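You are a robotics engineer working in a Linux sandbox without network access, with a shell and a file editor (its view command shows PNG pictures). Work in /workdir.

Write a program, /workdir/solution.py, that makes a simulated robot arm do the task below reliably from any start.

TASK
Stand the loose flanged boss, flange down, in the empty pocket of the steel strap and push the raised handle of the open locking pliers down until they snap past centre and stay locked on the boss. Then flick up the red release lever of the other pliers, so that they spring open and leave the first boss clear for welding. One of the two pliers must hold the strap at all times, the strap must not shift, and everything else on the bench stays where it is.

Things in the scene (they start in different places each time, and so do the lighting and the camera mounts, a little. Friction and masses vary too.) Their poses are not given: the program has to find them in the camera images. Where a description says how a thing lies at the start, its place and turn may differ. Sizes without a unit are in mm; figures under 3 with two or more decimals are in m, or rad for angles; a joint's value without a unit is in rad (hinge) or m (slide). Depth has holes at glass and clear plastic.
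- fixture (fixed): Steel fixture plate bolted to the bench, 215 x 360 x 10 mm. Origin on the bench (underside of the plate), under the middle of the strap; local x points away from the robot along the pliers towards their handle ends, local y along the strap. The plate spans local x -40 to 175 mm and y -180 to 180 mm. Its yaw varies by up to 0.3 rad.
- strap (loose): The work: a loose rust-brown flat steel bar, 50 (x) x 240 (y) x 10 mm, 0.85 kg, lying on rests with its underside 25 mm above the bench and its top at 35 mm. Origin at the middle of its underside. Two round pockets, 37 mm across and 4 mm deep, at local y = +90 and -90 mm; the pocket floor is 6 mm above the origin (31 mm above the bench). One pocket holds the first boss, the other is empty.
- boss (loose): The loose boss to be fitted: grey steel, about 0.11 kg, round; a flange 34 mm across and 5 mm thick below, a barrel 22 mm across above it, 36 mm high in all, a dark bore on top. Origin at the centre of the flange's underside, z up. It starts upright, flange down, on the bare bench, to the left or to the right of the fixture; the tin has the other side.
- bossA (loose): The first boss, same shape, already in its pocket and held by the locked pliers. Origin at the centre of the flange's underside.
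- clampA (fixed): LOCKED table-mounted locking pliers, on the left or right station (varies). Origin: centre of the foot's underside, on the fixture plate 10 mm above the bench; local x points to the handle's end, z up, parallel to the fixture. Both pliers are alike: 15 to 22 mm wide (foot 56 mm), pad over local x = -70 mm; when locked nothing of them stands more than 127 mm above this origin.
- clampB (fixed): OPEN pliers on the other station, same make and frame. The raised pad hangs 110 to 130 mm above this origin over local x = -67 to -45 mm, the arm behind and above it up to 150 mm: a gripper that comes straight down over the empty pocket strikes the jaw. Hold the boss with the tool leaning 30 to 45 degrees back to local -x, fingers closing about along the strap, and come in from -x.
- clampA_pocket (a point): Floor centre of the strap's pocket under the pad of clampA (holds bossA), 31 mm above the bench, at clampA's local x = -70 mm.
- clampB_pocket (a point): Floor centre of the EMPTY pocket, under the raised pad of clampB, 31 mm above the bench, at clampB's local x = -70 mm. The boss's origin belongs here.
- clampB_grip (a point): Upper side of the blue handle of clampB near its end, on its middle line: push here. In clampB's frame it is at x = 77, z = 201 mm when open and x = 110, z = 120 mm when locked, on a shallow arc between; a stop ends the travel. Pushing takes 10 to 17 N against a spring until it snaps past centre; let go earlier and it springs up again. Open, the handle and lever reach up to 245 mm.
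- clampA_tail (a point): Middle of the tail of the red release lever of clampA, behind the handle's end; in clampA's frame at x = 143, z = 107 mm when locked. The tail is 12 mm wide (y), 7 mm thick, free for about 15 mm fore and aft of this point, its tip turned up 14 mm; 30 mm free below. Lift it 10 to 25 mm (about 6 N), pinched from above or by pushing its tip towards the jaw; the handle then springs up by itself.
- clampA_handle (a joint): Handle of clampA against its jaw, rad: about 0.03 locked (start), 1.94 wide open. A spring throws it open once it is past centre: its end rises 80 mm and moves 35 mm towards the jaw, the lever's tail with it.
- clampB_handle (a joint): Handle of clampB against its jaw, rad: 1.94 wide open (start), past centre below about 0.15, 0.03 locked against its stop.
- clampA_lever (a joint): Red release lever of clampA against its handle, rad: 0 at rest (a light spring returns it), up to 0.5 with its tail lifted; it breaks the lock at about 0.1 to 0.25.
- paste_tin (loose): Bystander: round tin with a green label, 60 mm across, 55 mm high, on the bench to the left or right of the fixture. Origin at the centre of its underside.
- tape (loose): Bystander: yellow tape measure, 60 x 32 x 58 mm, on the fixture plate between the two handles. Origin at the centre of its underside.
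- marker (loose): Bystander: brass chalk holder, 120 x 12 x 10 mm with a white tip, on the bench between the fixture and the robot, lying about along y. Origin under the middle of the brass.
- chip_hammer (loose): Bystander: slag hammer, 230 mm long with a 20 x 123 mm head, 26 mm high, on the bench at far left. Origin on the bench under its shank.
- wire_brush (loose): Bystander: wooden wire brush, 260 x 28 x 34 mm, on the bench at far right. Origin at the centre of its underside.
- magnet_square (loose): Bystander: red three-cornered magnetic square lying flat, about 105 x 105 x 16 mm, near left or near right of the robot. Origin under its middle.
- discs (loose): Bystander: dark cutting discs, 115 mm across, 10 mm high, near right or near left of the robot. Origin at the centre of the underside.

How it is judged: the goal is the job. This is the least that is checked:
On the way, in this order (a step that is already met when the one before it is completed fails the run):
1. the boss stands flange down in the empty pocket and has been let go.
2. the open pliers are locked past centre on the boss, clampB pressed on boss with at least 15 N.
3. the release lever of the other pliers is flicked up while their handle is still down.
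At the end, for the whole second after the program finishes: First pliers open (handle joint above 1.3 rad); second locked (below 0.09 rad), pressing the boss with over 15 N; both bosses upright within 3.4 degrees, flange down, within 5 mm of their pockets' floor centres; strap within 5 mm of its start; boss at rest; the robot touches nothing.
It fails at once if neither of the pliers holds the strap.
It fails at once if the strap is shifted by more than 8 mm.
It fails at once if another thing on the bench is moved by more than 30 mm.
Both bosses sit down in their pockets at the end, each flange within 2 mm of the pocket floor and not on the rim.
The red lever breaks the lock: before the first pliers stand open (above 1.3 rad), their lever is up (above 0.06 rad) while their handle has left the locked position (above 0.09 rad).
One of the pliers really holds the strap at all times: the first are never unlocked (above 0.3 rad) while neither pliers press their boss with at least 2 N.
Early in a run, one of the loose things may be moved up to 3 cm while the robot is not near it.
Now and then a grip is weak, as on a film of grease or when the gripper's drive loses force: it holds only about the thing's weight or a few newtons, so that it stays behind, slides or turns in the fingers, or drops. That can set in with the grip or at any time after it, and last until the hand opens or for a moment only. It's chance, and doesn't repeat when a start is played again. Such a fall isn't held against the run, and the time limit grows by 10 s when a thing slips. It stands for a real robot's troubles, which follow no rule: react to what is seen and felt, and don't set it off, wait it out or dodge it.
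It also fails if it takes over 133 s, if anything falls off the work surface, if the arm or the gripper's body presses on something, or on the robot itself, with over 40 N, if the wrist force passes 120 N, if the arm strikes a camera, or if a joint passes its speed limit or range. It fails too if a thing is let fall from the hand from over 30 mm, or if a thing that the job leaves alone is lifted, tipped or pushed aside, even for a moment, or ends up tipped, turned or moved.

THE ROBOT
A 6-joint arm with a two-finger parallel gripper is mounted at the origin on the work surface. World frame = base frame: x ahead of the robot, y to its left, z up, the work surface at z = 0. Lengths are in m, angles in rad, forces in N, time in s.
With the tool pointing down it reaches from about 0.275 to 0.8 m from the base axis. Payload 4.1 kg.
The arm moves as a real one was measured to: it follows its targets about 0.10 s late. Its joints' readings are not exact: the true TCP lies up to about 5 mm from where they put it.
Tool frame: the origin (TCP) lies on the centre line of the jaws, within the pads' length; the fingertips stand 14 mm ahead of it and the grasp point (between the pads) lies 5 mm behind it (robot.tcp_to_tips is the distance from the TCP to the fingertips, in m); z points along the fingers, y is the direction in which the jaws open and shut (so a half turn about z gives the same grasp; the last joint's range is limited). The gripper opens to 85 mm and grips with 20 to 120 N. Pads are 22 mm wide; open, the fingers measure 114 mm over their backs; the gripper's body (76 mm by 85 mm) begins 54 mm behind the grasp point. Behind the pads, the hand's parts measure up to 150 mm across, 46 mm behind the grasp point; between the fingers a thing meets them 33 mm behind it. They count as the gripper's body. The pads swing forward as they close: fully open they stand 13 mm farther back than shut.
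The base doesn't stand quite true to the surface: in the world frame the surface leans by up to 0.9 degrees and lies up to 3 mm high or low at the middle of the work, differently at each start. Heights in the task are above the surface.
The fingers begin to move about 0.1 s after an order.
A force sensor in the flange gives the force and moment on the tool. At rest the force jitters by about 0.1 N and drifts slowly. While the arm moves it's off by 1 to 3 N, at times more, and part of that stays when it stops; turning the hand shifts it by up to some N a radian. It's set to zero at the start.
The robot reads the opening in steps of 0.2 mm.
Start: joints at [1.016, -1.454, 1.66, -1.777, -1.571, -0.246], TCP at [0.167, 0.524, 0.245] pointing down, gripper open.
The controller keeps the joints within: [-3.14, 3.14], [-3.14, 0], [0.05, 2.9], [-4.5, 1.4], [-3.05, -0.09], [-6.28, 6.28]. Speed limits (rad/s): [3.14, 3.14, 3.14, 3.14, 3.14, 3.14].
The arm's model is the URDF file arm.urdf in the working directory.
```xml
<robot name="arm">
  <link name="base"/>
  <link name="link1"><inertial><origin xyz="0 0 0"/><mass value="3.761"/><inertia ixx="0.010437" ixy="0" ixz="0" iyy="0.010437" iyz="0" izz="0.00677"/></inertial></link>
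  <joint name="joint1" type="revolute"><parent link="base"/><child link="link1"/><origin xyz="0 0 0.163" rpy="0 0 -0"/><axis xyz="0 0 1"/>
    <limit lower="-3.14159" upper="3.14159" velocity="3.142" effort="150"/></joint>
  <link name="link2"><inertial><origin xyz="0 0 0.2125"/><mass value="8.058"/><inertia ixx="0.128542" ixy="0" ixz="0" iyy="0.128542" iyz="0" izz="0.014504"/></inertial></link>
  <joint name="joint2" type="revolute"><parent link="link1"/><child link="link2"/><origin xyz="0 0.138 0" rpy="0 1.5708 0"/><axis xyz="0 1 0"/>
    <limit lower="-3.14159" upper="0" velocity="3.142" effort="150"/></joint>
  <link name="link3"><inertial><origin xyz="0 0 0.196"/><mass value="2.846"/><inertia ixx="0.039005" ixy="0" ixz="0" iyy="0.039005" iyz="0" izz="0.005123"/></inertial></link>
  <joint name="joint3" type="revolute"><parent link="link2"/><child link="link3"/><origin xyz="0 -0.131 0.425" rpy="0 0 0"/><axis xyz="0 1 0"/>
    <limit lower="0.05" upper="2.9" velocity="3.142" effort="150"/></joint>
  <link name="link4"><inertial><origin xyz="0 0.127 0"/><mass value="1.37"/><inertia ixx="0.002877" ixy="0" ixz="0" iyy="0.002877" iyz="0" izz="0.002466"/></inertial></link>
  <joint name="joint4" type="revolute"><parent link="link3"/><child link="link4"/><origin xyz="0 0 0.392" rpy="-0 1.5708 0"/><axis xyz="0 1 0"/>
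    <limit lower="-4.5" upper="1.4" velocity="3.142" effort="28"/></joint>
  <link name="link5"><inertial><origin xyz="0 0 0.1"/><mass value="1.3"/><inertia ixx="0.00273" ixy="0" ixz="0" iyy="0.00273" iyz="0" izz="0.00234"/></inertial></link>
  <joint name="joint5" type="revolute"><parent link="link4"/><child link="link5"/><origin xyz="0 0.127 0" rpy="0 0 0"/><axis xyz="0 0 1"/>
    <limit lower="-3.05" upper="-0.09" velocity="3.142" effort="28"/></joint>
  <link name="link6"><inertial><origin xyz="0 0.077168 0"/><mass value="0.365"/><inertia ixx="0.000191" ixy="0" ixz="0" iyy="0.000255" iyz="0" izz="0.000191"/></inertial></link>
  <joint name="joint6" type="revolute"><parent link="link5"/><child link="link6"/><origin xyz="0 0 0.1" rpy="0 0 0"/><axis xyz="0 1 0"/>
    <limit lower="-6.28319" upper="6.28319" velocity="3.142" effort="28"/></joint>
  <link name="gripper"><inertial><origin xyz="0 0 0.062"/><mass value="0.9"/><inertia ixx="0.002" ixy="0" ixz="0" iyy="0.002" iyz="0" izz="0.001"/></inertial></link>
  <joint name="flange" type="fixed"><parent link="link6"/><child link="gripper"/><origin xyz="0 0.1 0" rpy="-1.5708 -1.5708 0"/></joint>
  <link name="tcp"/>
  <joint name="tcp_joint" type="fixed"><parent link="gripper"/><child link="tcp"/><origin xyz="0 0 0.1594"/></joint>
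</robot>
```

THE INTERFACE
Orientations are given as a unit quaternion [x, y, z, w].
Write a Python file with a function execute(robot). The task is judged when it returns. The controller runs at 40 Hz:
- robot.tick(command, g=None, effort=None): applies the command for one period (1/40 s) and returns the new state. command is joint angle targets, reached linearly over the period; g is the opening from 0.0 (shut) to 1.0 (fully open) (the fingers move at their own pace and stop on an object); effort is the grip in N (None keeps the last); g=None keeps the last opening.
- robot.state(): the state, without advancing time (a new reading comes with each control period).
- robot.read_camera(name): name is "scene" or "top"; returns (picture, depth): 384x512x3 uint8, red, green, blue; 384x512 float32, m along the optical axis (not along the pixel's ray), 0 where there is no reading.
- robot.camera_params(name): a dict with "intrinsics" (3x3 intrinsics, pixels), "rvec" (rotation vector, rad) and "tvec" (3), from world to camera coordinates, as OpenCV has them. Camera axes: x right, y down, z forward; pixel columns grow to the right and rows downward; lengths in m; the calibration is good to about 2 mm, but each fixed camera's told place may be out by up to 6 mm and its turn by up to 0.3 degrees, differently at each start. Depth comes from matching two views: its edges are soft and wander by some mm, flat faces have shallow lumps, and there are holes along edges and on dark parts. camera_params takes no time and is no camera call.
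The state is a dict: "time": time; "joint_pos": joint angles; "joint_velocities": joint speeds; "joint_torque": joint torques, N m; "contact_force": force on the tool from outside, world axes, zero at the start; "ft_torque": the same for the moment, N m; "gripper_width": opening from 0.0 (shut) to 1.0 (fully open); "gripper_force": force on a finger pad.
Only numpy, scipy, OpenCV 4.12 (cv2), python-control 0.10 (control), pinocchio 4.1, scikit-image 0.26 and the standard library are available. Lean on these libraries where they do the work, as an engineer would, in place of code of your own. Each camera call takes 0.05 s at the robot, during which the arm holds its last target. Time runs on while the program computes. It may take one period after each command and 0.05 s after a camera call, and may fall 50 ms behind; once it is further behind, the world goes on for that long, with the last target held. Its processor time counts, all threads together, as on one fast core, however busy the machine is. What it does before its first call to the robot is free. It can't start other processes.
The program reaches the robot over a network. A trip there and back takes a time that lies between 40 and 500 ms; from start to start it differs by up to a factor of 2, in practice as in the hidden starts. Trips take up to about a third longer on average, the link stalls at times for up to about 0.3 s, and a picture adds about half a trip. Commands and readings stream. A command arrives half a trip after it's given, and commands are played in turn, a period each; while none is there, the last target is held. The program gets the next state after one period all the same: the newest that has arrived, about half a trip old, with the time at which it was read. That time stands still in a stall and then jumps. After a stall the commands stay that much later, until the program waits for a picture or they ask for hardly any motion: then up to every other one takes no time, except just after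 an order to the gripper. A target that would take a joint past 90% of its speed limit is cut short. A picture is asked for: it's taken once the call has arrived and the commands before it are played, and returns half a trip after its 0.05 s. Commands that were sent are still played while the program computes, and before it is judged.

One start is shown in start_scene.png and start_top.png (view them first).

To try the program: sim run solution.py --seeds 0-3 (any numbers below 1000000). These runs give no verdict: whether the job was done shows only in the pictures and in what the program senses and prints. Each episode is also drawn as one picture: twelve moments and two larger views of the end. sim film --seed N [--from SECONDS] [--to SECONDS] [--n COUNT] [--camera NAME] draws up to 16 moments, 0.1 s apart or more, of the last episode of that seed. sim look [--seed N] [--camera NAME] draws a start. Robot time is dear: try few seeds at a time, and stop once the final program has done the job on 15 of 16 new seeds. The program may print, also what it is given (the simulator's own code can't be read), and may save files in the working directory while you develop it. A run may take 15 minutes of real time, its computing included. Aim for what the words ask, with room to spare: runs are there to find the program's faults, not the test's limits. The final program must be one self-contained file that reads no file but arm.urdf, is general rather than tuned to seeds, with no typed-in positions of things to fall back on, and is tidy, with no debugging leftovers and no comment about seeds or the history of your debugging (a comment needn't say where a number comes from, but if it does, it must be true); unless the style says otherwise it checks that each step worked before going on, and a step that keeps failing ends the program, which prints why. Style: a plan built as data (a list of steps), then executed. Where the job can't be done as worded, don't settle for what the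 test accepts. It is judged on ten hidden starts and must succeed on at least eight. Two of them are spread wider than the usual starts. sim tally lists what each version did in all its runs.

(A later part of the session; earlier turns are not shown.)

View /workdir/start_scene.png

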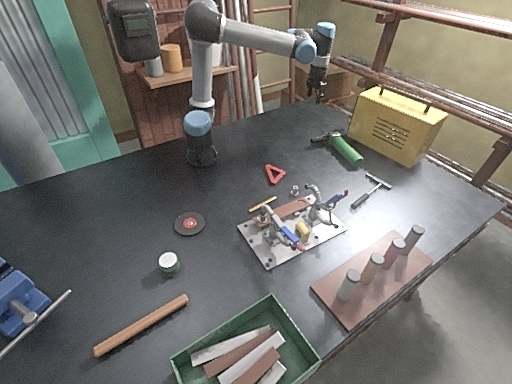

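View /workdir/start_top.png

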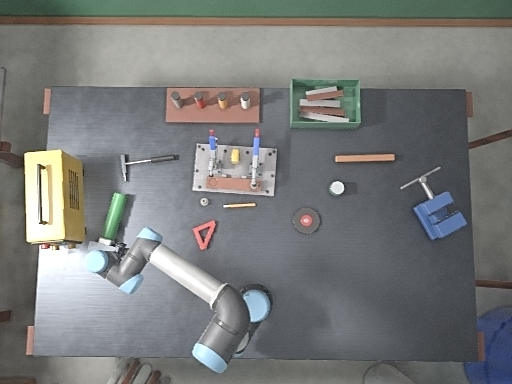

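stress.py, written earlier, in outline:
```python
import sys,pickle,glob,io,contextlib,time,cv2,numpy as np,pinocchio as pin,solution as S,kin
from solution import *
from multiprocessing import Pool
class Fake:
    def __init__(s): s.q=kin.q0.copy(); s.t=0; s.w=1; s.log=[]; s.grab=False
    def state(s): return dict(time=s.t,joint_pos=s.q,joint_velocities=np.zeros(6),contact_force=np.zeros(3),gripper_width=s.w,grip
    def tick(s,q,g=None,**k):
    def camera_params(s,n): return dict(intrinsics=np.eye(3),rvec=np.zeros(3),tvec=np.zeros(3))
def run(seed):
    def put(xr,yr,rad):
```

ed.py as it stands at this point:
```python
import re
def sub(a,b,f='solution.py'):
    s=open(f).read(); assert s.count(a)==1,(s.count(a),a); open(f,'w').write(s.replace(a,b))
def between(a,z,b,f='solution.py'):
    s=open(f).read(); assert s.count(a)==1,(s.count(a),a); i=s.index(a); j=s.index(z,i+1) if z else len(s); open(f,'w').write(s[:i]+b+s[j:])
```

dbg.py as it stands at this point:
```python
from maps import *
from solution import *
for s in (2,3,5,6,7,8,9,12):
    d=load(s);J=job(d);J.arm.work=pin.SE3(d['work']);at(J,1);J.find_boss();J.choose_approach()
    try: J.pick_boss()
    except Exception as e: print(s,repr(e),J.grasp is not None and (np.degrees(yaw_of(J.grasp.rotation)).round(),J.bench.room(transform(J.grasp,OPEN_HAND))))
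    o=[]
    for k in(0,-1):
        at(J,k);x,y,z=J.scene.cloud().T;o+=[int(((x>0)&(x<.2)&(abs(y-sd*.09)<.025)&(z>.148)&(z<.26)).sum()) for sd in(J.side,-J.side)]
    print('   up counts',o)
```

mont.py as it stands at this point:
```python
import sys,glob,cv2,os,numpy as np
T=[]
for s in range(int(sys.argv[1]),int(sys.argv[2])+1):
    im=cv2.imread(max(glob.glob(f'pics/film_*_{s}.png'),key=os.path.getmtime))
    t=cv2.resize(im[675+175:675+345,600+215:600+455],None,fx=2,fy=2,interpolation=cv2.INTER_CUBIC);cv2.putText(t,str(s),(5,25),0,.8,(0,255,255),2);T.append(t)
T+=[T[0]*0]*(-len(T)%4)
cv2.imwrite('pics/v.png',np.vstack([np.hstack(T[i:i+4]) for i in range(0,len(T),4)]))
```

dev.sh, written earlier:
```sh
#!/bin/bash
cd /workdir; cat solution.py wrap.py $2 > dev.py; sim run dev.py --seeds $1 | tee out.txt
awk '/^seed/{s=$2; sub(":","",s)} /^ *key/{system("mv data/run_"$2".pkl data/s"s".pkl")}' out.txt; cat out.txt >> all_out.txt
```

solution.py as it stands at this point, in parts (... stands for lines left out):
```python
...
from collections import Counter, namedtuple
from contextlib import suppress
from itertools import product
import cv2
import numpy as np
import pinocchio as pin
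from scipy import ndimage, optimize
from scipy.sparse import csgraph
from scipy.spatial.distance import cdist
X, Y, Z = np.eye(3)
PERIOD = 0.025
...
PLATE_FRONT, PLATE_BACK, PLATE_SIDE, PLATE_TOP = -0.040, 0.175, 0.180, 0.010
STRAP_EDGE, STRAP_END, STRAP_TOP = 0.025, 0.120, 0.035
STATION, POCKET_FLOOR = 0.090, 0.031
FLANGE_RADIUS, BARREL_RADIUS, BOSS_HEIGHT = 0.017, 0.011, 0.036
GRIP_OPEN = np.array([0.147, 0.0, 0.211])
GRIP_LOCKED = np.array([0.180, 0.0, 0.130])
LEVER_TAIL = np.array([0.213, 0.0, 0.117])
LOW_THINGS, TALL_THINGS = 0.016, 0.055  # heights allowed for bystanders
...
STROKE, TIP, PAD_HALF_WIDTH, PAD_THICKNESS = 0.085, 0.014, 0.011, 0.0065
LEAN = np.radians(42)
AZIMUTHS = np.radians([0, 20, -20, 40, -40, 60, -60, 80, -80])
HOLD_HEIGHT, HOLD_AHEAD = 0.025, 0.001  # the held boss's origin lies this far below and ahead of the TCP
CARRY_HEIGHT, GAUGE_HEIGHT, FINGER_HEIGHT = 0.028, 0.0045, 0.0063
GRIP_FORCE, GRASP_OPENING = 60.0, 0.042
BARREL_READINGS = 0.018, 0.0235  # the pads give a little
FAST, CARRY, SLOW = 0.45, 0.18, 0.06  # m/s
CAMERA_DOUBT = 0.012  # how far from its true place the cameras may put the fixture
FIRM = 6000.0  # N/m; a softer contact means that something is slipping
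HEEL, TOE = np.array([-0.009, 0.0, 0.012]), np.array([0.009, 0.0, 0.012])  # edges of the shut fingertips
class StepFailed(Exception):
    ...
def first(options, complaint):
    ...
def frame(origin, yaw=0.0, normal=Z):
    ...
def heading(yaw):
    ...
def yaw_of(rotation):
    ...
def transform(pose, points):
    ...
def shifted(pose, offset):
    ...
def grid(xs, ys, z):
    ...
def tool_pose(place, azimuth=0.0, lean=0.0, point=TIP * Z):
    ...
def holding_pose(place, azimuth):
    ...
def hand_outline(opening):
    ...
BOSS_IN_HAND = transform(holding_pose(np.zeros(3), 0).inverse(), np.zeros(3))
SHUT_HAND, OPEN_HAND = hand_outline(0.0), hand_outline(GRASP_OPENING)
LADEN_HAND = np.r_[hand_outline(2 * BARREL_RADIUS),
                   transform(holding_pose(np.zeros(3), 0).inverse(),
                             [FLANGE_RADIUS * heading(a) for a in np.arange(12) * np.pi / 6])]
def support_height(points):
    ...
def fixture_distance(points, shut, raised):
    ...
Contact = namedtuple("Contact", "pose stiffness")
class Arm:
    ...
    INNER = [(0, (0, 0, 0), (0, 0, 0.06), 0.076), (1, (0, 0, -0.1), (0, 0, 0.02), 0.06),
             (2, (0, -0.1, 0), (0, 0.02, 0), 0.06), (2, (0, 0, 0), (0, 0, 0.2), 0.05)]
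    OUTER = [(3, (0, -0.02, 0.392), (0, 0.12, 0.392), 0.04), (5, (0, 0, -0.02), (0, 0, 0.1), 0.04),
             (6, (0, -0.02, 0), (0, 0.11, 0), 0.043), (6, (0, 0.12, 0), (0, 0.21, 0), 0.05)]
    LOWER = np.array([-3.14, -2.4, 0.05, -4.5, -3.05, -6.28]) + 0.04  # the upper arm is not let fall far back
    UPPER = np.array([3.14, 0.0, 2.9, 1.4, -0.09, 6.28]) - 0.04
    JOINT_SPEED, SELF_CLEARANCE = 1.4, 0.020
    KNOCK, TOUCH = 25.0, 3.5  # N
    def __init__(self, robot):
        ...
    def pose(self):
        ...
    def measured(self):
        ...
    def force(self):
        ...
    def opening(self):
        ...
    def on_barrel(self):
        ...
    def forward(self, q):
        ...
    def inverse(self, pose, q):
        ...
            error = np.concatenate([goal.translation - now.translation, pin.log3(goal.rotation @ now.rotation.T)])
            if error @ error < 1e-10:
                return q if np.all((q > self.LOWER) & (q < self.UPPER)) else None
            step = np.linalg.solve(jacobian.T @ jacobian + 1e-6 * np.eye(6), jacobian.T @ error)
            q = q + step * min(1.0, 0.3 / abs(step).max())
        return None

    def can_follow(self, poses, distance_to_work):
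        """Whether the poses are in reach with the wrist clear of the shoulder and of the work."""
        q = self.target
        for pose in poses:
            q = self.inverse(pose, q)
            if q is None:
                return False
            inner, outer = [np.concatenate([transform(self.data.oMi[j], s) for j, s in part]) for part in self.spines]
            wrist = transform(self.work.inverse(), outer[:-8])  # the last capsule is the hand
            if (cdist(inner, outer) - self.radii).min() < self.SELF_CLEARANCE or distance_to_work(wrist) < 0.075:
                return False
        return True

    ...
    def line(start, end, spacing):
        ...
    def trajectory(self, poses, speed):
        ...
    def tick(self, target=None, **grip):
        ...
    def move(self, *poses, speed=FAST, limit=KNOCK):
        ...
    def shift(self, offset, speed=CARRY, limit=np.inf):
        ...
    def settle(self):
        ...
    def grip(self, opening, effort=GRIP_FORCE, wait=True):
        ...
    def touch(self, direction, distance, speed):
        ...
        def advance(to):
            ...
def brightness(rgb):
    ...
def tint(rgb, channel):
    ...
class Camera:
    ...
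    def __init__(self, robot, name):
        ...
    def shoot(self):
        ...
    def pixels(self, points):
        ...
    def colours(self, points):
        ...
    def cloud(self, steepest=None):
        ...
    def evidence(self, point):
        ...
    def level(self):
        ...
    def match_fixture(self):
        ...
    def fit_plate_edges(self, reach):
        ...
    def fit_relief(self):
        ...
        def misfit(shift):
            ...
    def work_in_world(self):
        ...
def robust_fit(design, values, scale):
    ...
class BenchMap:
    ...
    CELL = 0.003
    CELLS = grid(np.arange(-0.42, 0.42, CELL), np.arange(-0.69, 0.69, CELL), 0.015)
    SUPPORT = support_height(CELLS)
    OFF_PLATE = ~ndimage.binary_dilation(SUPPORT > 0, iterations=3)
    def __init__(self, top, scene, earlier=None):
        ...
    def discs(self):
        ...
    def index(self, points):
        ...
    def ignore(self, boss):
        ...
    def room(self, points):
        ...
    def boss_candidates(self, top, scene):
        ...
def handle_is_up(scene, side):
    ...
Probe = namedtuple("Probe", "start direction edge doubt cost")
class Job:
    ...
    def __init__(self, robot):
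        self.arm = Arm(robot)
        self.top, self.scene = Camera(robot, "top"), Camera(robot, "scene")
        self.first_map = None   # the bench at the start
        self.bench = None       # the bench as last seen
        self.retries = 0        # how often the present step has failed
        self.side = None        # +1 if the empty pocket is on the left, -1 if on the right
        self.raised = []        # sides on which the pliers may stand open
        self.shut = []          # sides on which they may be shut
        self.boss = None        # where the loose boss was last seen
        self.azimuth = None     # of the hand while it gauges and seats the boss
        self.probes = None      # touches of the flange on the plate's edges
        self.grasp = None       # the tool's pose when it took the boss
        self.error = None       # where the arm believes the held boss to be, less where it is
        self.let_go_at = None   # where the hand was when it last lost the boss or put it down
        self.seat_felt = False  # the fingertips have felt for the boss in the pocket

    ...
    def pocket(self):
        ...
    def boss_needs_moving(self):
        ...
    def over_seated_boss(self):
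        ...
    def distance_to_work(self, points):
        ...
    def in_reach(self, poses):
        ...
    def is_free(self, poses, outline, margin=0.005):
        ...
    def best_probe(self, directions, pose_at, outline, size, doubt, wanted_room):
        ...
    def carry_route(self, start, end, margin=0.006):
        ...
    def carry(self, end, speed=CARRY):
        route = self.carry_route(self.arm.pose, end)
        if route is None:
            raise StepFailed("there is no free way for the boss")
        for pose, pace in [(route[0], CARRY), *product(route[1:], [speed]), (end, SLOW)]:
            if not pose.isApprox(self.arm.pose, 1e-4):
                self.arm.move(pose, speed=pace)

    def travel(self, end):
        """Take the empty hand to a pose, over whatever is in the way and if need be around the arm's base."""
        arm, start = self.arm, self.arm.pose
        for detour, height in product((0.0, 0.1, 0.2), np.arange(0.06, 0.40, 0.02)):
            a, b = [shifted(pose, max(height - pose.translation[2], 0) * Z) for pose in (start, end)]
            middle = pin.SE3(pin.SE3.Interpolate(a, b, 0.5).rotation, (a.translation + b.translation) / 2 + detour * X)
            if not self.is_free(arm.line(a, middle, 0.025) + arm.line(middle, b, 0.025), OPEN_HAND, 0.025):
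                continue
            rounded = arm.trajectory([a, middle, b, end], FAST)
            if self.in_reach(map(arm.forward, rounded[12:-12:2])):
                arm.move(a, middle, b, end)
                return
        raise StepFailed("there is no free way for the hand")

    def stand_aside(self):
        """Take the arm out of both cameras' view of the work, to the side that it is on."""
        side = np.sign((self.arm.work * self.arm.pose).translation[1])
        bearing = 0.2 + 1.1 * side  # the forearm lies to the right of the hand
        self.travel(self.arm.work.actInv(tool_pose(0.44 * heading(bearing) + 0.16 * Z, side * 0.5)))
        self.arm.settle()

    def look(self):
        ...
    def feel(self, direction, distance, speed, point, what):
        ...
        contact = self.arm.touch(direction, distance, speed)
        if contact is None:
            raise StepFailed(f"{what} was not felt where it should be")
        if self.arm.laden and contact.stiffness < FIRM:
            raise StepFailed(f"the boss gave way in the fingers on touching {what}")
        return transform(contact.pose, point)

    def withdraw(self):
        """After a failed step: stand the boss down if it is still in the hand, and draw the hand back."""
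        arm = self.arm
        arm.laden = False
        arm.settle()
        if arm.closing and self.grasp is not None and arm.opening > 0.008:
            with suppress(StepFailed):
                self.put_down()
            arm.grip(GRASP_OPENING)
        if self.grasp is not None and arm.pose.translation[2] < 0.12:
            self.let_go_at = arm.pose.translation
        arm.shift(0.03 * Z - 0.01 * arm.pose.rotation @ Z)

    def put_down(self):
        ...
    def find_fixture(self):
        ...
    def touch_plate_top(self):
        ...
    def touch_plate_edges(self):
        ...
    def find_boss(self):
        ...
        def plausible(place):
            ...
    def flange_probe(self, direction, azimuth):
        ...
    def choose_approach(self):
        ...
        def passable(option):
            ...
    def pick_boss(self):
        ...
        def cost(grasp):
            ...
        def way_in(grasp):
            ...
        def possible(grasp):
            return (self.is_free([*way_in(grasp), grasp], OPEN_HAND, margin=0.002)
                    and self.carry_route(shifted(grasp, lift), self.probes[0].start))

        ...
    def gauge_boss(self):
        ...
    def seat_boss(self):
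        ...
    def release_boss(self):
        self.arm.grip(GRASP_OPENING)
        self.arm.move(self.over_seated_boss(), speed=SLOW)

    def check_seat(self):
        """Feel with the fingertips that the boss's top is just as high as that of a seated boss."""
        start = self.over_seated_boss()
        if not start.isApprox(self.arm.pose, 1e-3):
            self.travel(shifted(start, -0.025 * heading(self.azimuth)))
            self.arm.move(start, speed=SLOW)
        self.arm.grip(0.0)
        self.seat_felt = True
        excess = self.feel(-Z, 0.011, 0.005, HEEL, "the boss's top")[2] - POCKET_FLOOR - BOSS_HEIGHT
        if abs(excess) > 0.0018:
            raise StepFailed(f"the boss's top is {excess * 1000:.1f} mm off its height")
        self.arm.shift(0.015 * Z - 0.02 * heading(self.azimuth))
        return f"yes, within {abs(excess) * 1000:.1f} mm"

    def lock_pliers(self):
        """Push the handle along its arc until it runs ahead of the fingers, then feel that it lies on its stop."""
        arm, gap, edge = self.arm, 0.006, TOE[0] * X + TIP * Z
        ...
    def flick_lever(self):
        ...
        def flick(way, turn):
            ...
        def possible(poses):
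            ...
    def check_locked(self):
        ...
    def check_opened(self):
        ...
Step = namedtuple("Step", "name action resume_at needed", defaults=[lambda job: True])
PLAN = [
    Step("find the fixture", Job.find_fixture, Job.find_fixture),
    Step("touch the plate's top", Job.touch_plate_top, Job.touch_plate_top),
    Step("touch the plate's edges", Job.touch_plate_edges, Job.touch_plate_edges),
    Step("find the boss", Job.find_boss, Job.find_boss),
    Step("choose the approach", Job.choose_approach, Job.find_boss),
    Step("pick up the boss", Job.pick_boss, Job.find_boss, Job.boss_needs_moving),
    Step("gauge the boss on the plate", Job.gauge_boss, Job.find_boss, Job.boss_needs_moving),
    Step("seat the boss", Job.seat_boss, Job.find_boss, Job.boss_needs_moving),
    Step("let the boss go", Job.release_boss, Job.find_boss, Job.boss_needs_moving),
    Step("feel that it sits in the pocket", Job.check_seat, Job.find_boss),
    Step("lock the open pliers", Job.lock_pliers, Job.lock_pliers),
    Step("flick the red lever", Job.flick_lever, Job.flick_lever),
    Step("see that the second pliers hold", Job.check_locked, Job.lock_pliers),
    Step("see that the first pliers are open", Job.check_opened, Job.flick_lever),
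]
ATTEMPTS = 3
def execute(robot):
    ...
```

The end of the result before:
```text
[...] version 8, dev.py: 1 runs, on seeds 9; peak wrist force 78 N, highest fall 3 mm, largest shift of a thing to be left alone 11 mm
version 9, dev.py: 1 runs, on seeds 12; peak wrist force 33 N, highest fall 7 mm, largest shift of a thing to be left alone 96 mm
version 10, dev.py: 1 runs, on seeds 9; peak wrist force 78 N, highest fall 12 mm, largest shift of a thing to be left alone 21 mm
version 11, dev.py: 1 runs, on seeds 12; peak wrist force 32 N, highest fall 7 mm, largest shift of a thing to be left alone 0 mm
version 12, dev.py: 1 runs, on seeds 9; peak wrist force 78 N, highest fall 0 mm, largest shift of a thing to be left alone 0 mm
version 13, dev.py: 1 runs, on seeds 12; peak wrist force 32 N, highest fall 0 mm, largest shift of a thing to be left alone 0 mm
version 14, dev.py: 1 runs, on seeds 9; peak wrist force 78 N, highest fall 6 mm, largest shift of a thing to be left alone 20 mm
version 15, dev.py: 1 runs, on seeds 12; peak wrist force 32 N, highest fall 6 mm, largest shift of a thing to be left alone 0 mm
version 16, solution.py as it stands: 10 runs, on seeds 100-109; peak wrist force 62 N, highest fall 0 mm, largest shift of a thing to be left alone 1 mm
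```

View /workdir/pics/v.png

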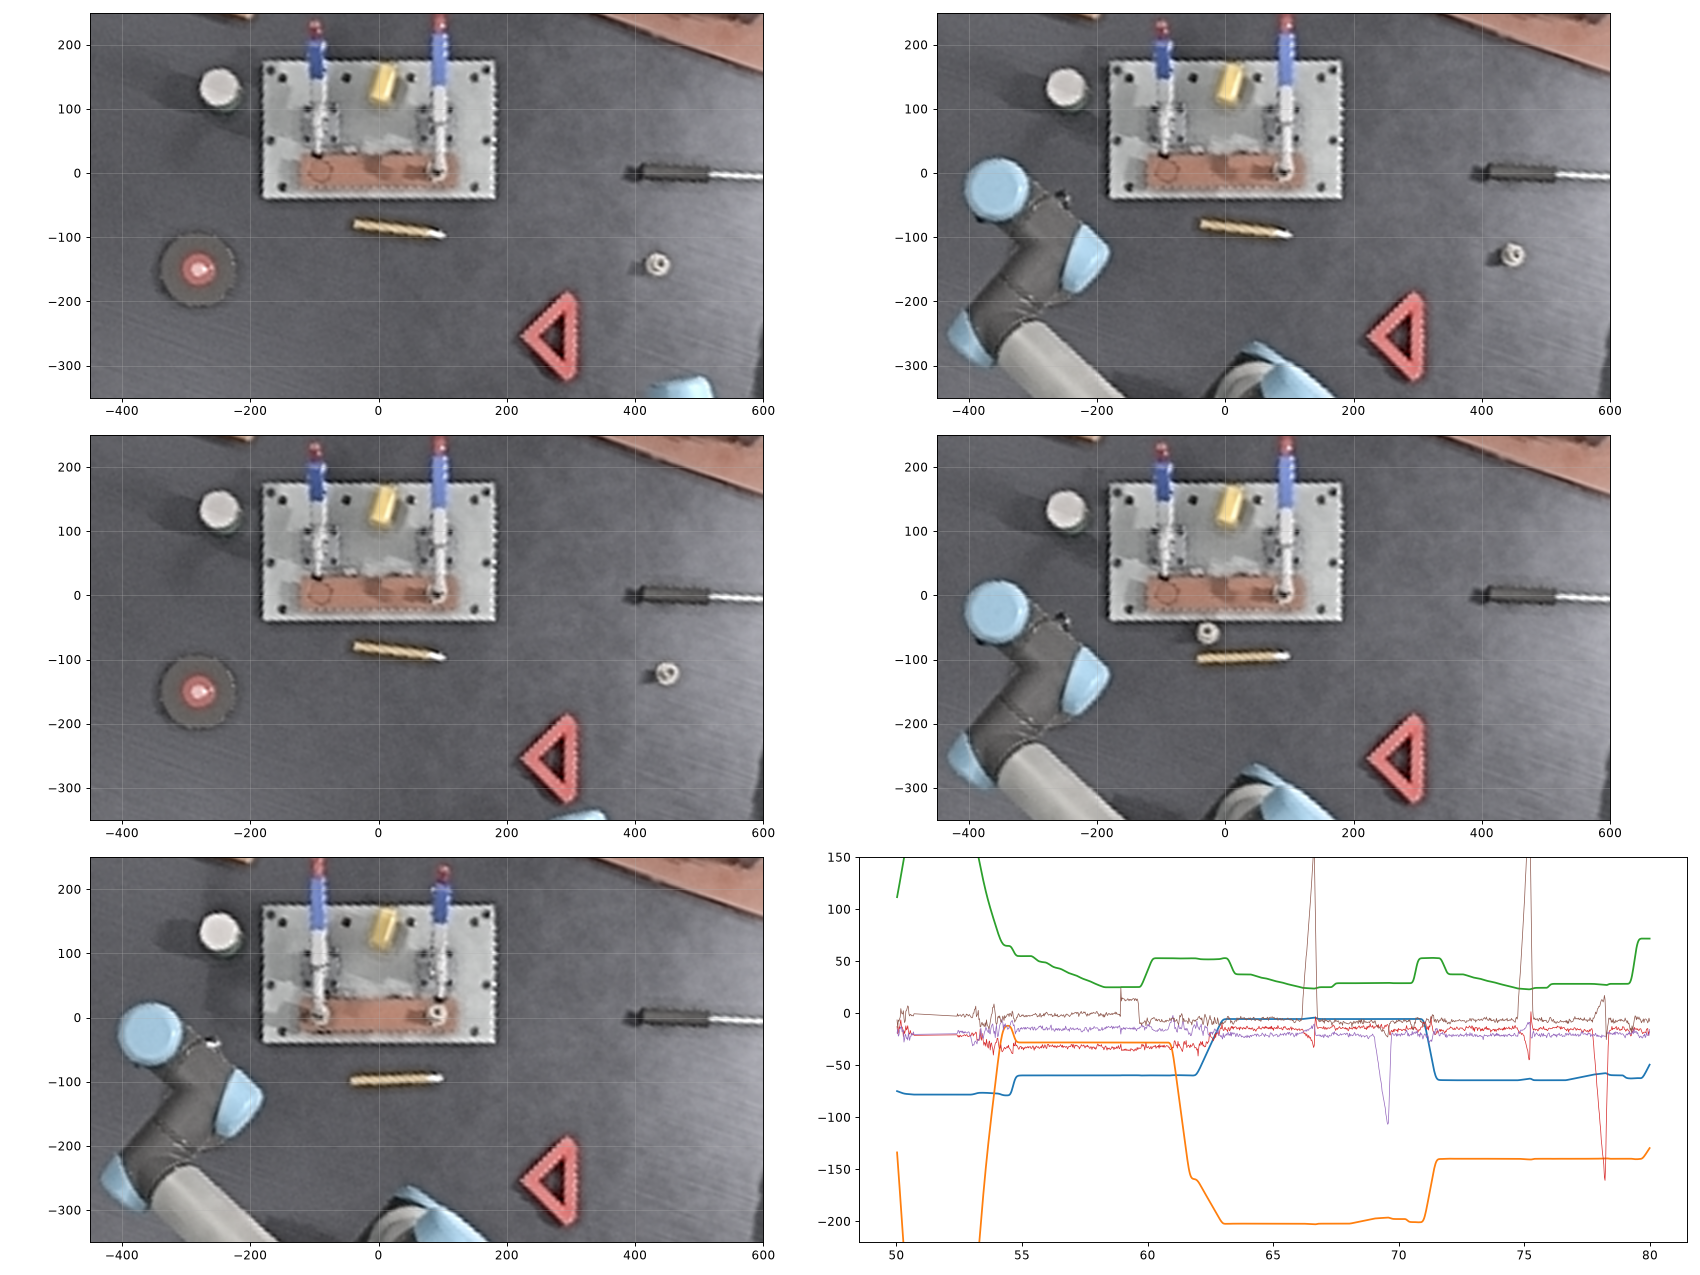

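```bash
cd /workdir; python - <<'E'
from solution import *
import stress,kin
A=Arm(stress.Fake());eye=np.array([.18,-.03,2.2])
for b,az in((1.3,.5),(1.55,.8),(-.9,-.5),(-1.35,-.8)):
    q=A.inverse(tool_pose(.44*heading(b)+.16*Z,az),A.inverse(tool_pose([.45,0,.16]),A.target));kin.fk(q);o=[]
    for j,a,c,r in kin.caps[3:]:
        for p in(a,c):
            P=kin.d.oMi[j].act(np.array(p,float));k=eye[2]/(eye[2]-P[2]);o.append((round((eye+(P-eye)*k)[0]+(r+.012)*k,2),round((eye+(P-eye)*k)[1],2)))
    print(b,q.round(2),'hides up to x,y =',max(o))
from ed import *
sub('bearing = 0.2 + 1.1 * side','bearing = 0.1 + 1.45 * side');sub('side * 0.5)))','side * 0.8)))')
sub('if abs(excess) > 0.0018:','if not -0.003 < excess < 0.0018:')
sub('f"yes, within {abs(excess) * 1000:.1f} mm"','f"yes, its top is {excess * 1000:+.1f} mm from the seated height"')
E
OMP_NUM_THREADS=1 python stress.py 200 | cut -c1-200 | tail -12; md5sum solution.py
```

```text
1.3 [ 0.99 -1.67  2.07 -1.97 -1.57  0.49] hides up to x,y = (np.float64(0.25), np.float64(0.33))
1.55 [ 1.24 -1.67  2.07 -1.97 -1.57  0.44] hides up to x,y = (np.float64(0.16), np.float64(0.38))
-0.9 [-1.21 -1.67  2.07 -1.97 -1.57 -0.71] hides up to x,y = (np.float64(0.36), np.float64(-0.4))
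-1.35 [-1.66 -1.67  2.07 -1.97 -1.57 -0.86] hides up to x,y = (np.float64(0.21), np.float64(0.05))
13 FAIL pick up the boss: the move leaves the arm's reach W=[0.538 0.121] yaw=0.44 side=-1 boss=[-0.031  0.311] az=0 self=((0.202), 'find') fix=((0.0151), 'touch') v=1.4 t=17 cpu=2.1
25 FAIL gauge the boss on the plate: there is no free way for the boss W=[ 0.422 -0.17 ] yaw=-0.58 side=-1 boss=[-0.275  0.308] az=-60 self=((0.071), 'touch') fix=((0.0082), 'find') v=1.4 t=34 cpu=3.2
44 FAIL pick up the boss: there is no room for the hand around the boss W=[ 0.415 -0.082] yaw=-0.26 side=-1 boss=[ 0.046 -0.247] az=-40 self=((0.077), 'touch') fix=((0.0101), 'touch') v=1.4 t=19 cpu=2
136 FAIL pick up the boss: there is no room for the hand around the boss W=[ 0.416 -0.146] yaw=-0.61 side=-1 boss=[ 0.245 -0.087] az=40 self=((0.041), 'touch') fix=((0.0174), 'touch') v=1.4 t=17 cpu=1
156 FAIL pick up the boss: there is no room for the hand around the boss W=[ 0.418 -0.168] yaw=-0.67 side=-1 boss=[ 0.232 -0.045] az=-40 self=((0.047), 'touch') fix=((0.0174), 'touch') v=1.4 t=17 cpu=
173 FAIL pick up the boss: there is no room for the hand around the boss W=[0.406 0.002] yaw=-0.15 side=-1 boss=[-0.02   0.325] az=80 self=((0.04), 'touch') fix=((0.0101), 'touch') v=1.4 t=18 cpu=18.9
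178 FAIL pick up the boss: the move leaves the arm's reach W=[ 0.521 -0.154] yaw=-0.64 side=-1 boss=[ 0.009 -0.239] az=0 self=((0.182), 'find') fix=((0.01), 'touch') v=1.4 t=19 cpu=4.5
184 FAIL pick up the boss: there is no room for the hand around the boss W=[0.398 0.028] yaw=0.34 side=1 boss=[ 0.005 -0.405] az=-60 self=((0.026), 'touch') fix=((0.0113), 'touch') v=1.4 t=17 cpu=54.4
(array([ 0, 20, 40, 60, 80]), array([126,  45,  25,   3,   1])) [[0.095 0.061]
 [0.095 0.082]
 [0.105 0.16 ]]
687fef45fe526b1b89fdf1e487f2ece4  solution.py
```

```bash
cd /workdir; python - <<'E'
from ed import *
sub('''        q = self.target
        for pose in poses:
            q = self.inverse(pose, q)''','''        q = self.ready_posture(poses[0])
        for pose in poses:
            q = self.inverse(pose, q)''')
sub('''    def can_follow(''','''    def ready_posture(self, pose):
        """Joint angles with the elbow up and the hand down, turned towards the pose."""
        goal = self.work * pose
        base = np.arctan2(goal.translation[1], goal.translation[0]) - 0.3
        return np.array([base, -1.5, 2.1, -2.17, -1.57, base - yaw_of(goal.rotation)])

    def can_follow(''')
between('            rounded = arm','        raise StepFailed("there is no free way for the hand','''            if not (self.in_reach(arm.line(start, a, 0.008)[1:]) and self.in_reach(arm.line(b, end, 0.008))):
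                continue
            rounded = arm.trajectory([a, middle, b, end], FAST)
            if self.in_reach([arm.forward(q) for q in rounded[8::2]]):
                arm.move(a, middle, b, end)
                return
''')
sub('''            if not (self.in_reach(arm.line(start, a, 0.008)[1:]) and self.in_reach(arm.line(b, end, 0.008))):
                continue
            rounded = arm.trajectory([a, middle, b, end], FAST)
            if self.in_reach([arm.forward(q) for q in rounded[8::2]]):''','''            try:
                rounded = arm.trajectory([a, middle, b, end], FAST)
            except StepFailed:
                continue
            if self.in_reach([arm.forward(q) for q in rounded[12::2]]):''')
E
OMP_NUM_THREADS=1 python stress.py 300 | cut -c1-200 | tail -14; python dbg.py | grep -v counts; md5sum solution.py
```

```text
25 FAIL gauge the boss on the plate: there is no free way for the boss W=[ 0.422 -0.17 ] yaw=-0.58 side=-1 boss=[-0.275  0.308] az=-60 self=((0.071), 'touch') fix=((0.0082), 'find') v=1.4 t=34 cpu=2.4
136 FAIL pick up the boss: there is no room for the hand around the boss W=[ 0.416 -0.146] yaw=-0.61 side=-1 boss=[ 0.245 -0.087] az=40 self=((0.041), 'touch') fix=((0.0174), 'touch') v=1.4 t=17 cpu=2
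156 FAIL pick up the boss: there is no room for the hand around the boss W=[ 0.418 -0.168] yaw=-0.67 side=-1 boss=[ 0.232 -0.045] az=-40 self=((0.047), 'touch') fix=((0.0174), 'touch') v=1.4 t=17 cpu=
178 FAIL pick up the boss: there is no free way for the hand W=[ 0.521 -0.154] yaw=-0.64 side=-1 boss=[ 0.009 -0.239] az=0 self=((0.182), 'find') fix=((0.01), 'touch') v=1.4 t=19 cpu=3.4
184 FAIL pick up the boss: there is no room for the hand around the boss W=[0.398 0.028] yaw=0.34 side=1 boss=[ 0.005 -0.405] az=-60 self=((0.026), 'touch') fix=((0.0113), 'touch') v=1.4 t=17 cpu=77.8
215 FAIL pick up the boss: there is no room for the hand around the boss W=[ 0.545 -0.154] yaw=0.07 side=-1 boss=[-0.044  0.374] az=-20 self=((0.153), 'touch') fix=((0.01), 'touch') v=1.4 t=18 cpu=46.
230 FAIL pick up the boss: there is no room for the hand around the boss W=[0.396 0.005] yaw=0.30 side=1 boss=[ 0.105 -0.269] az=-60 self=((0.065), 'touch') fix=((0.0101), 'touch') v=1.4 t=18 cpu=47.7
269 FAIL touch the plate's edges: there is no room for the fingers beside the plate W=[ 0.446 -0.018] yaw=-0.22 side=1 boss=[ 0.021 -0.274] az=0 self=((0.166), 'touch') fix=((0.0174), 'touch') v=1.4 t
(array([ 0, 20, 40, 60, 80]), array([201,  57,  37,   3,   1])) [[0.095 0.061]
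 [0.095 0.082]
 [0.104 0.16 ]]
2 KeyError('gripper_force') (np.float64(-20.0), np.float64(0.13392908571329828))
3 KeyError('gripper_force') (np.float64(0.0), np.float64(0.13024976007655448))
5 KeyError('gripper_force') (np.float64(-20.0), np.float64(0.006))
6 KeyError('gripper_force') (np.float64(0.0), np.float64(0.039))
7 KeyError('gripper_force') (np.float64(0.0), np.float64(0.06462197768561405))
8 KeyError('gripper_force') (np.float64(0.0), np.float64(0.081))
9 KeyError('gripper_force') (np.float64(20.0), np.float64(0.1164989270336856))
12 KeyError('gripper_force') (np.float64(-20.0), np.float64(0.08077747210701756))
e1238509c7e3e84c15a17e9d86862a35  solution.py
```

```bash
cd /workdir; python - <<'E'
from ed import *
sub('''    def travel(self, end):
        """Take the empty hand to a pose, over whatever is in the way and if need be around the arm's base."""''','''    def travel_route(self, end):
        """Poses that take the empty hand over whatever is in the way, and if need be around the arm's base."""''')
sub('''                arm.move(a, middle, b, end)
                return
        raise StepFailed("there is no free way for the hand")''','''                return [a, middle, b, end]
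        return None

    def travel(self, end):
        route = self.travel_route(end)
        if route is None:
            raise StepFailed("there is no free way for the hand")
        self.arm.move(*route)''')
sub('''self.probes[0].start))''','''self.probes[0].start)
                    and self.travel_route(way_in(grasp)[0]))''')
import stress
for s in (178,13,0,1): print(stress.run(s)[0])
E
awk 'length>120' solution.py; md5sum solution.py; : > final.txt; sim run solution.py --seeds 200-205 | tee -a final.txt | grep -v ': done$\|printed\|drawn'; sim tally | tail -1
```

```text
False
False
False
False
d8e7830437f3a0a6295bc4e06d1106c7  solution.py
seed 200: ran (91.92 s, 1.24 s of it while the program computed)
  peaks (forces smoothed over 0.04 s; joint_speed as a share of its limit): {'wrist_N': 56.56, 'joint_speed': 0.45}
     71.5 s  feel that it sits in the pocket: yes, its top is +0.1 mm from the seated height
    The job is done.
seed 201: ran (77.27 s, 0.39 s of it while the program computed)
  peaks (forces smoothed over 0.04 s; joint_speed as a share of its limit): {'wrist_N': 38.21, 'joint_speed': 0.45}
     58.0 s  feel that it sits in the pocket: yes, its top is -0.2 mm from the seated height
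    The job is done.
seed 202: ran (83.95 s, 0.98 s of it while the program computed)
  peaks (forces smoothed over 0.04 s; joint_speed as a share of its limit): {'wrist_N': 34.26, 'joint_speed': 0.45}
     63.9 s  feel that it sits in the pocket: yes, its top is -0.9 mm from the seated height
    The job is done.
seed 203: ran (84.07 s, 0.62 s of it while the program computed)
  peaks (forces smoothed over 0.04 s; joint_speed as a share of its limit): {'wrist_N': 45.41, 'joint_speed': 0.45}
     28.4 s  pick up the boss: FAILED, the boss has slipped from the fingers
     64.8 s  feel that it sits in the pocket: yes, its top is +0.1 mm from the seated height
    The job is done.
seed 204: ran (110.22 s, 0.84 s of it while the program computed)
  peaks (forces smoothed over 0.04 s; joint_speed as a share of its limit): {'wrist_N': 53.88, 'joint_speed': 0.45}
     55.2 s  feel that it sits in the pocket: FAILED, the boss's top is 2.1 mm off its height
     91.7 s  feel that it sits in the pocket: yes, its top is +1.6 mm from the seated height
    The job is done.
seed 205: ran (71.3 s, 0.47 s of it while the program computed)
  peaks (forces smoothed over 0.04 s; joint_speed as a share of its limit): {'wrist_N': 33.53, 'joint_speed': 0.45}
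     52.4 s  feel that it sits in the pocket: yes, its top is -0.1 mm from the seated height
    The job is done.
6 run
version 17, solution.py as it stands: 6 runs, on seeds 200-205; peak wrist force 57 N, highest fall 0 mm, largest shift of a thing to be left alone 0 mm
```

```bash
cd /workdir; cat > exp.py <<'E'
_f=Job.feel
def _ff(self,*a):
    p=_f(self,*a); print('      ',a[-1],p*1000,'az %.0f'%np.degrees(yaw_of(self.arm.pose.rotation))); return p
Job.feel=_ff
def _x(self):
    arm=self.arm
    try: self.check_seat()
    except StepFailed as e: print(e); arm.shift(.015*Z-.02*X)
    for y,az in((.152,self.azimuth),(.152,-.35*self.side)):
        self.travel(tool_pose([0.01,self.side*y,.016],az,LEAN,HEEL)); self.feel(-Z,.012,.004,HEEL,'plate'); arm.shift(.04*Z)
PLAN[9:]=[Step('x',_x,_x)]; ATTEMPTS=1
E
./dev.sh 204 exp.py | grep -v done
```

```text
seed 204: ran (62.57 s, 0.66 s of it while the program computed)
  peaks (forces smoothed over 0.04 s; joint_speed as a share of its limit): {'wrist_N': 53.79, 'joint_speed': 0.45}
  printed:
       touch [-0. -0. -1.] 14.57 of 30.0 k=79
           the plate's top [  10.0463 -151.989    10.4268] az 60
       touch [0. 1. 0.] 12.00 of 24.0 k=25
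           the plate's edge [  -4.547  -186.5035    6.3012] az -0
       touch [1. 0. 0.] 7.09 of 24.0 k=42
           the plate's edge [ -55.9169 -139.4973    6.2273] az 0
       touch [-0. -0. -1.] 13.31 of 18.0 k=52
           the bench [  -4.4823 -202.8136   -0.8053] az -20
       touch [0. 1. 0.] 6.40 of 11.6 k=24
           the plate's edge [  -4.6388 -196.4116    3.6269] az -20
       touch [-0. -0. -1.] 12.99 of 18.0 k=58
           the bench [-65.9505 -93.0144  -0.4873] az -20
       touch [1. 0. 0.] 8.71 of 17.8 k=23
           the plate's edge [-57.2268 -93.0284   3.8368] az -20
       touch [-0. -0. -1.] 16.78 of 20.0 k=55
           the pocket [ -0.1691 -89.4236  30.7342] az -20
       touch [-0. -0. -1.] 4.84 of 11.0 k=33
           the boss's top [  0.1508 -89.9893  69.1595] az -20
    the boss's top is 2.2 mm off its height
       touch [-0. -0. -1.] 4.19 of 12.0 k=57
           plate [  10.0538 -152.0158   11.8112] az -20
     60.1 s  x: FAILED, there is no free way for the hand
    Giving up: could not x in 1 attempts, because there is no free way for the hand.
    key -0.02563
seed 204 drawn, picture: /workdir/pics/film_39_204.png
1 run
```

```bash
cd /workdir; python - <<'E'
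from ed import *
between('        if not -0.003 < excess','        return f"yes','''        self.arm.shift(0.015 * Z - 0.02 * heading(self.azimuth))
        if abs(excess) > 0.0012:
            excess -= self.height_error()
        if abs(excess) > 0.0015:
            raise StepFailed(f"the boss's top is {excess * 1000:+.1f} mm from the seated height")
''')
sub('''    def withdraw(self):''','''    def height_error(self):
        """How much too high the arm reads with the hand turned as it is at the pocket, by a touch nearby."""
        places = [transform(probe.start, BOSS_IN_HAND) * [1, 1, 0] for probe in reversed(self.probes)] + [STRAP_TOP * Z]
        poses = (tool_pose(place, self.azimuth, LEAN, HEEL) for place in places)
        pose = first((pose for pose in poses if self.is_free([shifted(pose, 0.006 * Z)], SHUT_HAND, 0.002)),
                     "there is no room to check the height")
        self.travel(shifted(pose, 0.006 * Z))
        felt = self.feel(-Z, 0.011, 0.004, HEEL, "the surface near the pocket")
        self.arm.shift(0.03 * Z)
        return felt[2] - transform(pose, HEEL)[2]

    def withdraw(self):''')
sub('''        self.arm.grip(GRASP_OPENING)
        self.arm.move(self.over''','''        self.arm.grip(GRASP_OPENING)
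        self.let_go_at = self.arm.pose.translation
        self.arm.move(self.over''')
between('        if arm.closing and self.grasp','        arm.shift(0.03 * Z - 0.01','''        if self.grasp is not None:
            if arm.closing and arm.opening > 0.008:
                with suppress(StepFailed):
                    self.put_down()
                arm.grip(GRASP_OPENING)
            self.grasp, self.let_go_at = None, arm.pose.translation
''')
sub('        self.let_go_at = self.arm.pose.translation','        self.grasp, self.let_go_at = None, self.arm.pose.translation')
sub("# the tool's pose when it took the boss","# the tool's pose when it took the boss, until it lets go")
E
awk 'length>120' solution.py; md5sum solution.py; mv final.txt final17.txt; sim run solution.py --seeds 204 | grep -v ': done$\|printed\|drawn'
```

```text
696399b1e5ed042bcf3bbe9af8225b16  solution.py
seed 204: ran (78.59 s, 0.49 s of it while the program computed)
  peaks (forces smoothed over 0.04 s; joint_speed as a share of its limit): {'wrist_N': 53.94, 'joint_speed': 0.45}
     59.9 s  feel that it sits in the pocket: yes, its top is +0.3 mm from the seated height
    The job is done.
1 run
```

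```bash
cd /workdir; for r in 300-303 304-307; do sim run solution.py --seeds $r | tee -a final.txt | grep -v ': done$\|printed\|drawn' | sed 's/(forces.*limit)//'; sim tally | tail -1; done
```

```text
seed 300: ran (83.72 s, 0.38 s of it while the program computed)
  peaks : {'wrist_N': 29.59, 'joint_speed': 0.45}
     64.0 s  feel that it sits in the pocket: yes, its top is -0.8 mm from the seated height
    The job is done.
seed 301: ran (77.92 s, 0.4 s of it while the program computed)
  peaks : {'wrist_N': 32.98, 'joint_speed': 0.45}
     58.2 s  feel that it sits in the pocket: yes, its top is -0.7 mm from the seated height
    The job is done.
seed 302: ran (70.58 s, 0.31 s of it while the program computed)
  peaks : {'wrist_N': 36.29, 'joint_speed': 0.45}
     52.2 s  feel that it sits in the pocket: yes, its top is +0.3 mm from the seated height
    The job is done.
seed 303: ran (81.22 s, 0.38 s of it while the program computed)
  peaks : {'wrist_N': 37.36, 'joint_speed': 0.45}
     61.6 s  feel that it sits in the pocket: yes, its top is -0.9 mm from the seated height
    The job is done.
4 run
version 19, solution.py as it stands: 5 runs, on seeds 204,300-303; peak wrist force 54 N, highest fall 0 mm, largest shift of a thing to be left alone 0 mm
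seed 304: ran (74.67 s, 0.66 s of it while the program computed)
  peaks : {'wrist_N': 38.99, 'joint_speed': 0.45}
     56.0 s  feel that it sits in the pocket: yes, its top is -0.0 mm from the seated height
    The job is done.
seed 305: ran (84.56 s, 0.95 s of it while the program computed)
  peaks : {'wrist_N': 37.9, 'joint_speed': 0.45}
     65.5 s  feel that it sits in the pocket: yes, its top is +0.3 mm from the seated height
    The job is done.
seed 306: ran (86.18 s, 0.46 s of it while the program computed)
  peaks : {'wrist_N': 42.79, 'joint_speed': 0.45}
     65.4 s  feel that it sits in the pocket: yes, its top is +0.4 mm from the seated height
    The job is done.
seed 307: ran (95.73 s, 0.42 s of it while the program computed)
  peaks : {'wrist_N': 35.85, 'joint_speed': 0.45}
     74.6 s  feel that it sits in the pocket: yes, its top is -0.6 mm from the seated height
    The job is done.
4 run
version 19, solution.py as it stands: 9 runs, on seeds 204,300-307; peak wrist force 54 N, highest fall 0 mm, largest shift of a thing to be left alone 0 mm
```

```bash
cd /workdir; for r in 308-311 312-315; do sim run solution.py --seeds $r | tee -a final.txt | grep -v ': done$\|printed\|drawn' | sed 's/(forces.*limit)//'; sim tally | tail -1; done; python mont.py 300 315; md5sum solution.py; grep -n 'print(\|open(\|seed' solution.py
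```

View /workdir/pics/v.png

```text
seed 308: ran (80.29 s, 0.9 s of it while the program computed)
  peaks : {'wrist_N': 43.0, 'joint_speed': 0.45}
     61.0 s  feel that it sits in the pocket: yes, its top is +0.3 mm from the seated height
    The job is done.
seed 309: ran (85.07 s, 0.38 s of it while the program computed)
  peaks : {'wrist_N': 44.27, 'joint_speed': 0.45}
     64.7 s  feel that it sits in the pocket: yes, its top is +0.1 mm from the seated height
    The job is done.
seed 310: ran (84.63 s, 0.97 s of it while the program computed)
  peaks : {'wrist_N': 37.99, 'joint_speed': 0.45}
     65.5 s  feel that it sits in the pocket: yes, its top is +0.1 mm from the seated height
    The job is done.
seed 311: ran (79.17 s, 1.37 s of it while the program computed)
  peaks : {'wrist_N': 44.93, 'joint_speed': 0.45}
     60.4 s  feel that it sits in the pocket: yes, its top is +0.0 mm from the seated height
    The job is done.
4 run
version 19, solution.py as it stands: 13 runs, on seeds 204,300-311; peak wrist force 54 N, highest fall 0 mm, largest shift of a thing to be left alone 0 mm
seed 312: ran (88.7 s, 0.47 s of it while the program computed)
  peaks : {'wrist_N': 28.82, 'joint_speed': 0.45}
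     68.7 s  feel that it sits in the pocket: yes, its top is -0.7 mm from the seated height
    The job is done.
seed 313: ran (86.62 s, 0.45 s of it while the program computed)
  peaks : {'wrist_N': 33.38, 'joint_speed': 0.45}
     66.3 s  feel that it sits in the pocket: yes, its top is -0.7 mm from the seated height
    The job is done.
seed 314: ran (77.82 s, 0.27 s of it while the program computed)
  peaks : {'wrist_N': 47.26, 'joint_speed': 0.45}
     58.0 s  feel that it sits in the pocket: yes, its top is -0.1 mm from the seated height
    The job is done.
seed 315: ran (93.77 s, 0.48 s of it while the program computed)
  peaks : {'wrist_N': 38.3, 'joint_speed': 0.45}
     73.5 s  feel that it sits in the pocket: yes, its top is -0.8 mm from the seated height
    The job is done.
4 run
version 19, solution.py as it stands: 17 runs, on seeds 204,300-315; peak wrist force 54 N, highest fall 0 mm, largest shift of a thing to be left alone 0 mm
696399b1e5ed042bcf3bbe9af8225b16  solution.py
991:            print(f"{job.arm.state['time']:5.1f} s  {step.name}: FAILED, {failure}")
996:                print(f"Giving up: could not {step.name} in {ATTEMPTS} attempts, because {failure}.")
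1000:            print(f"{job.arm.state['time']:5.1f} s  {step.name}: {outcome}")
1002:    print("The job is done.")
```

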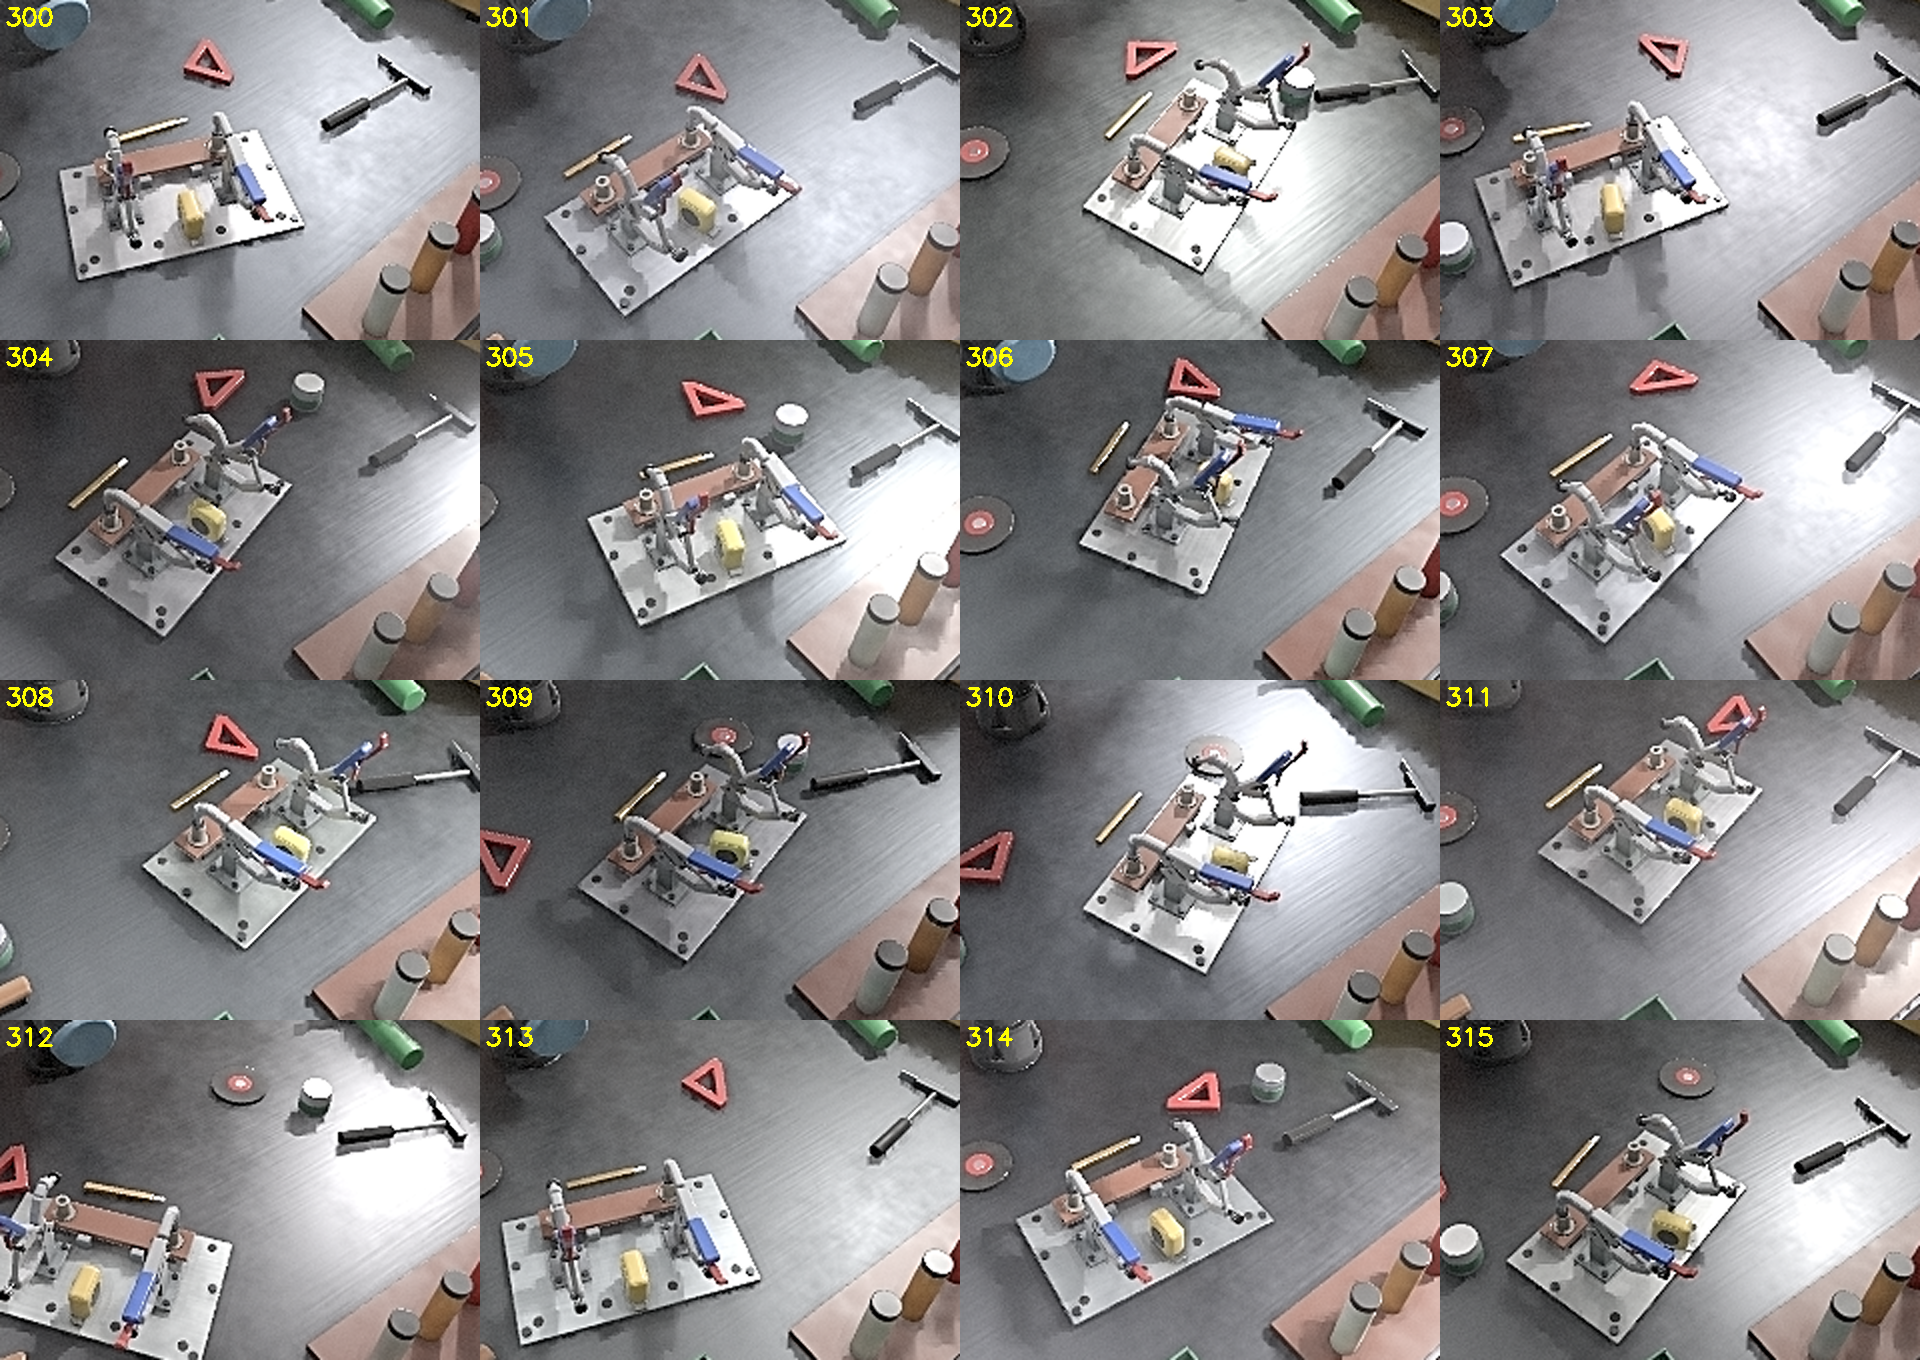

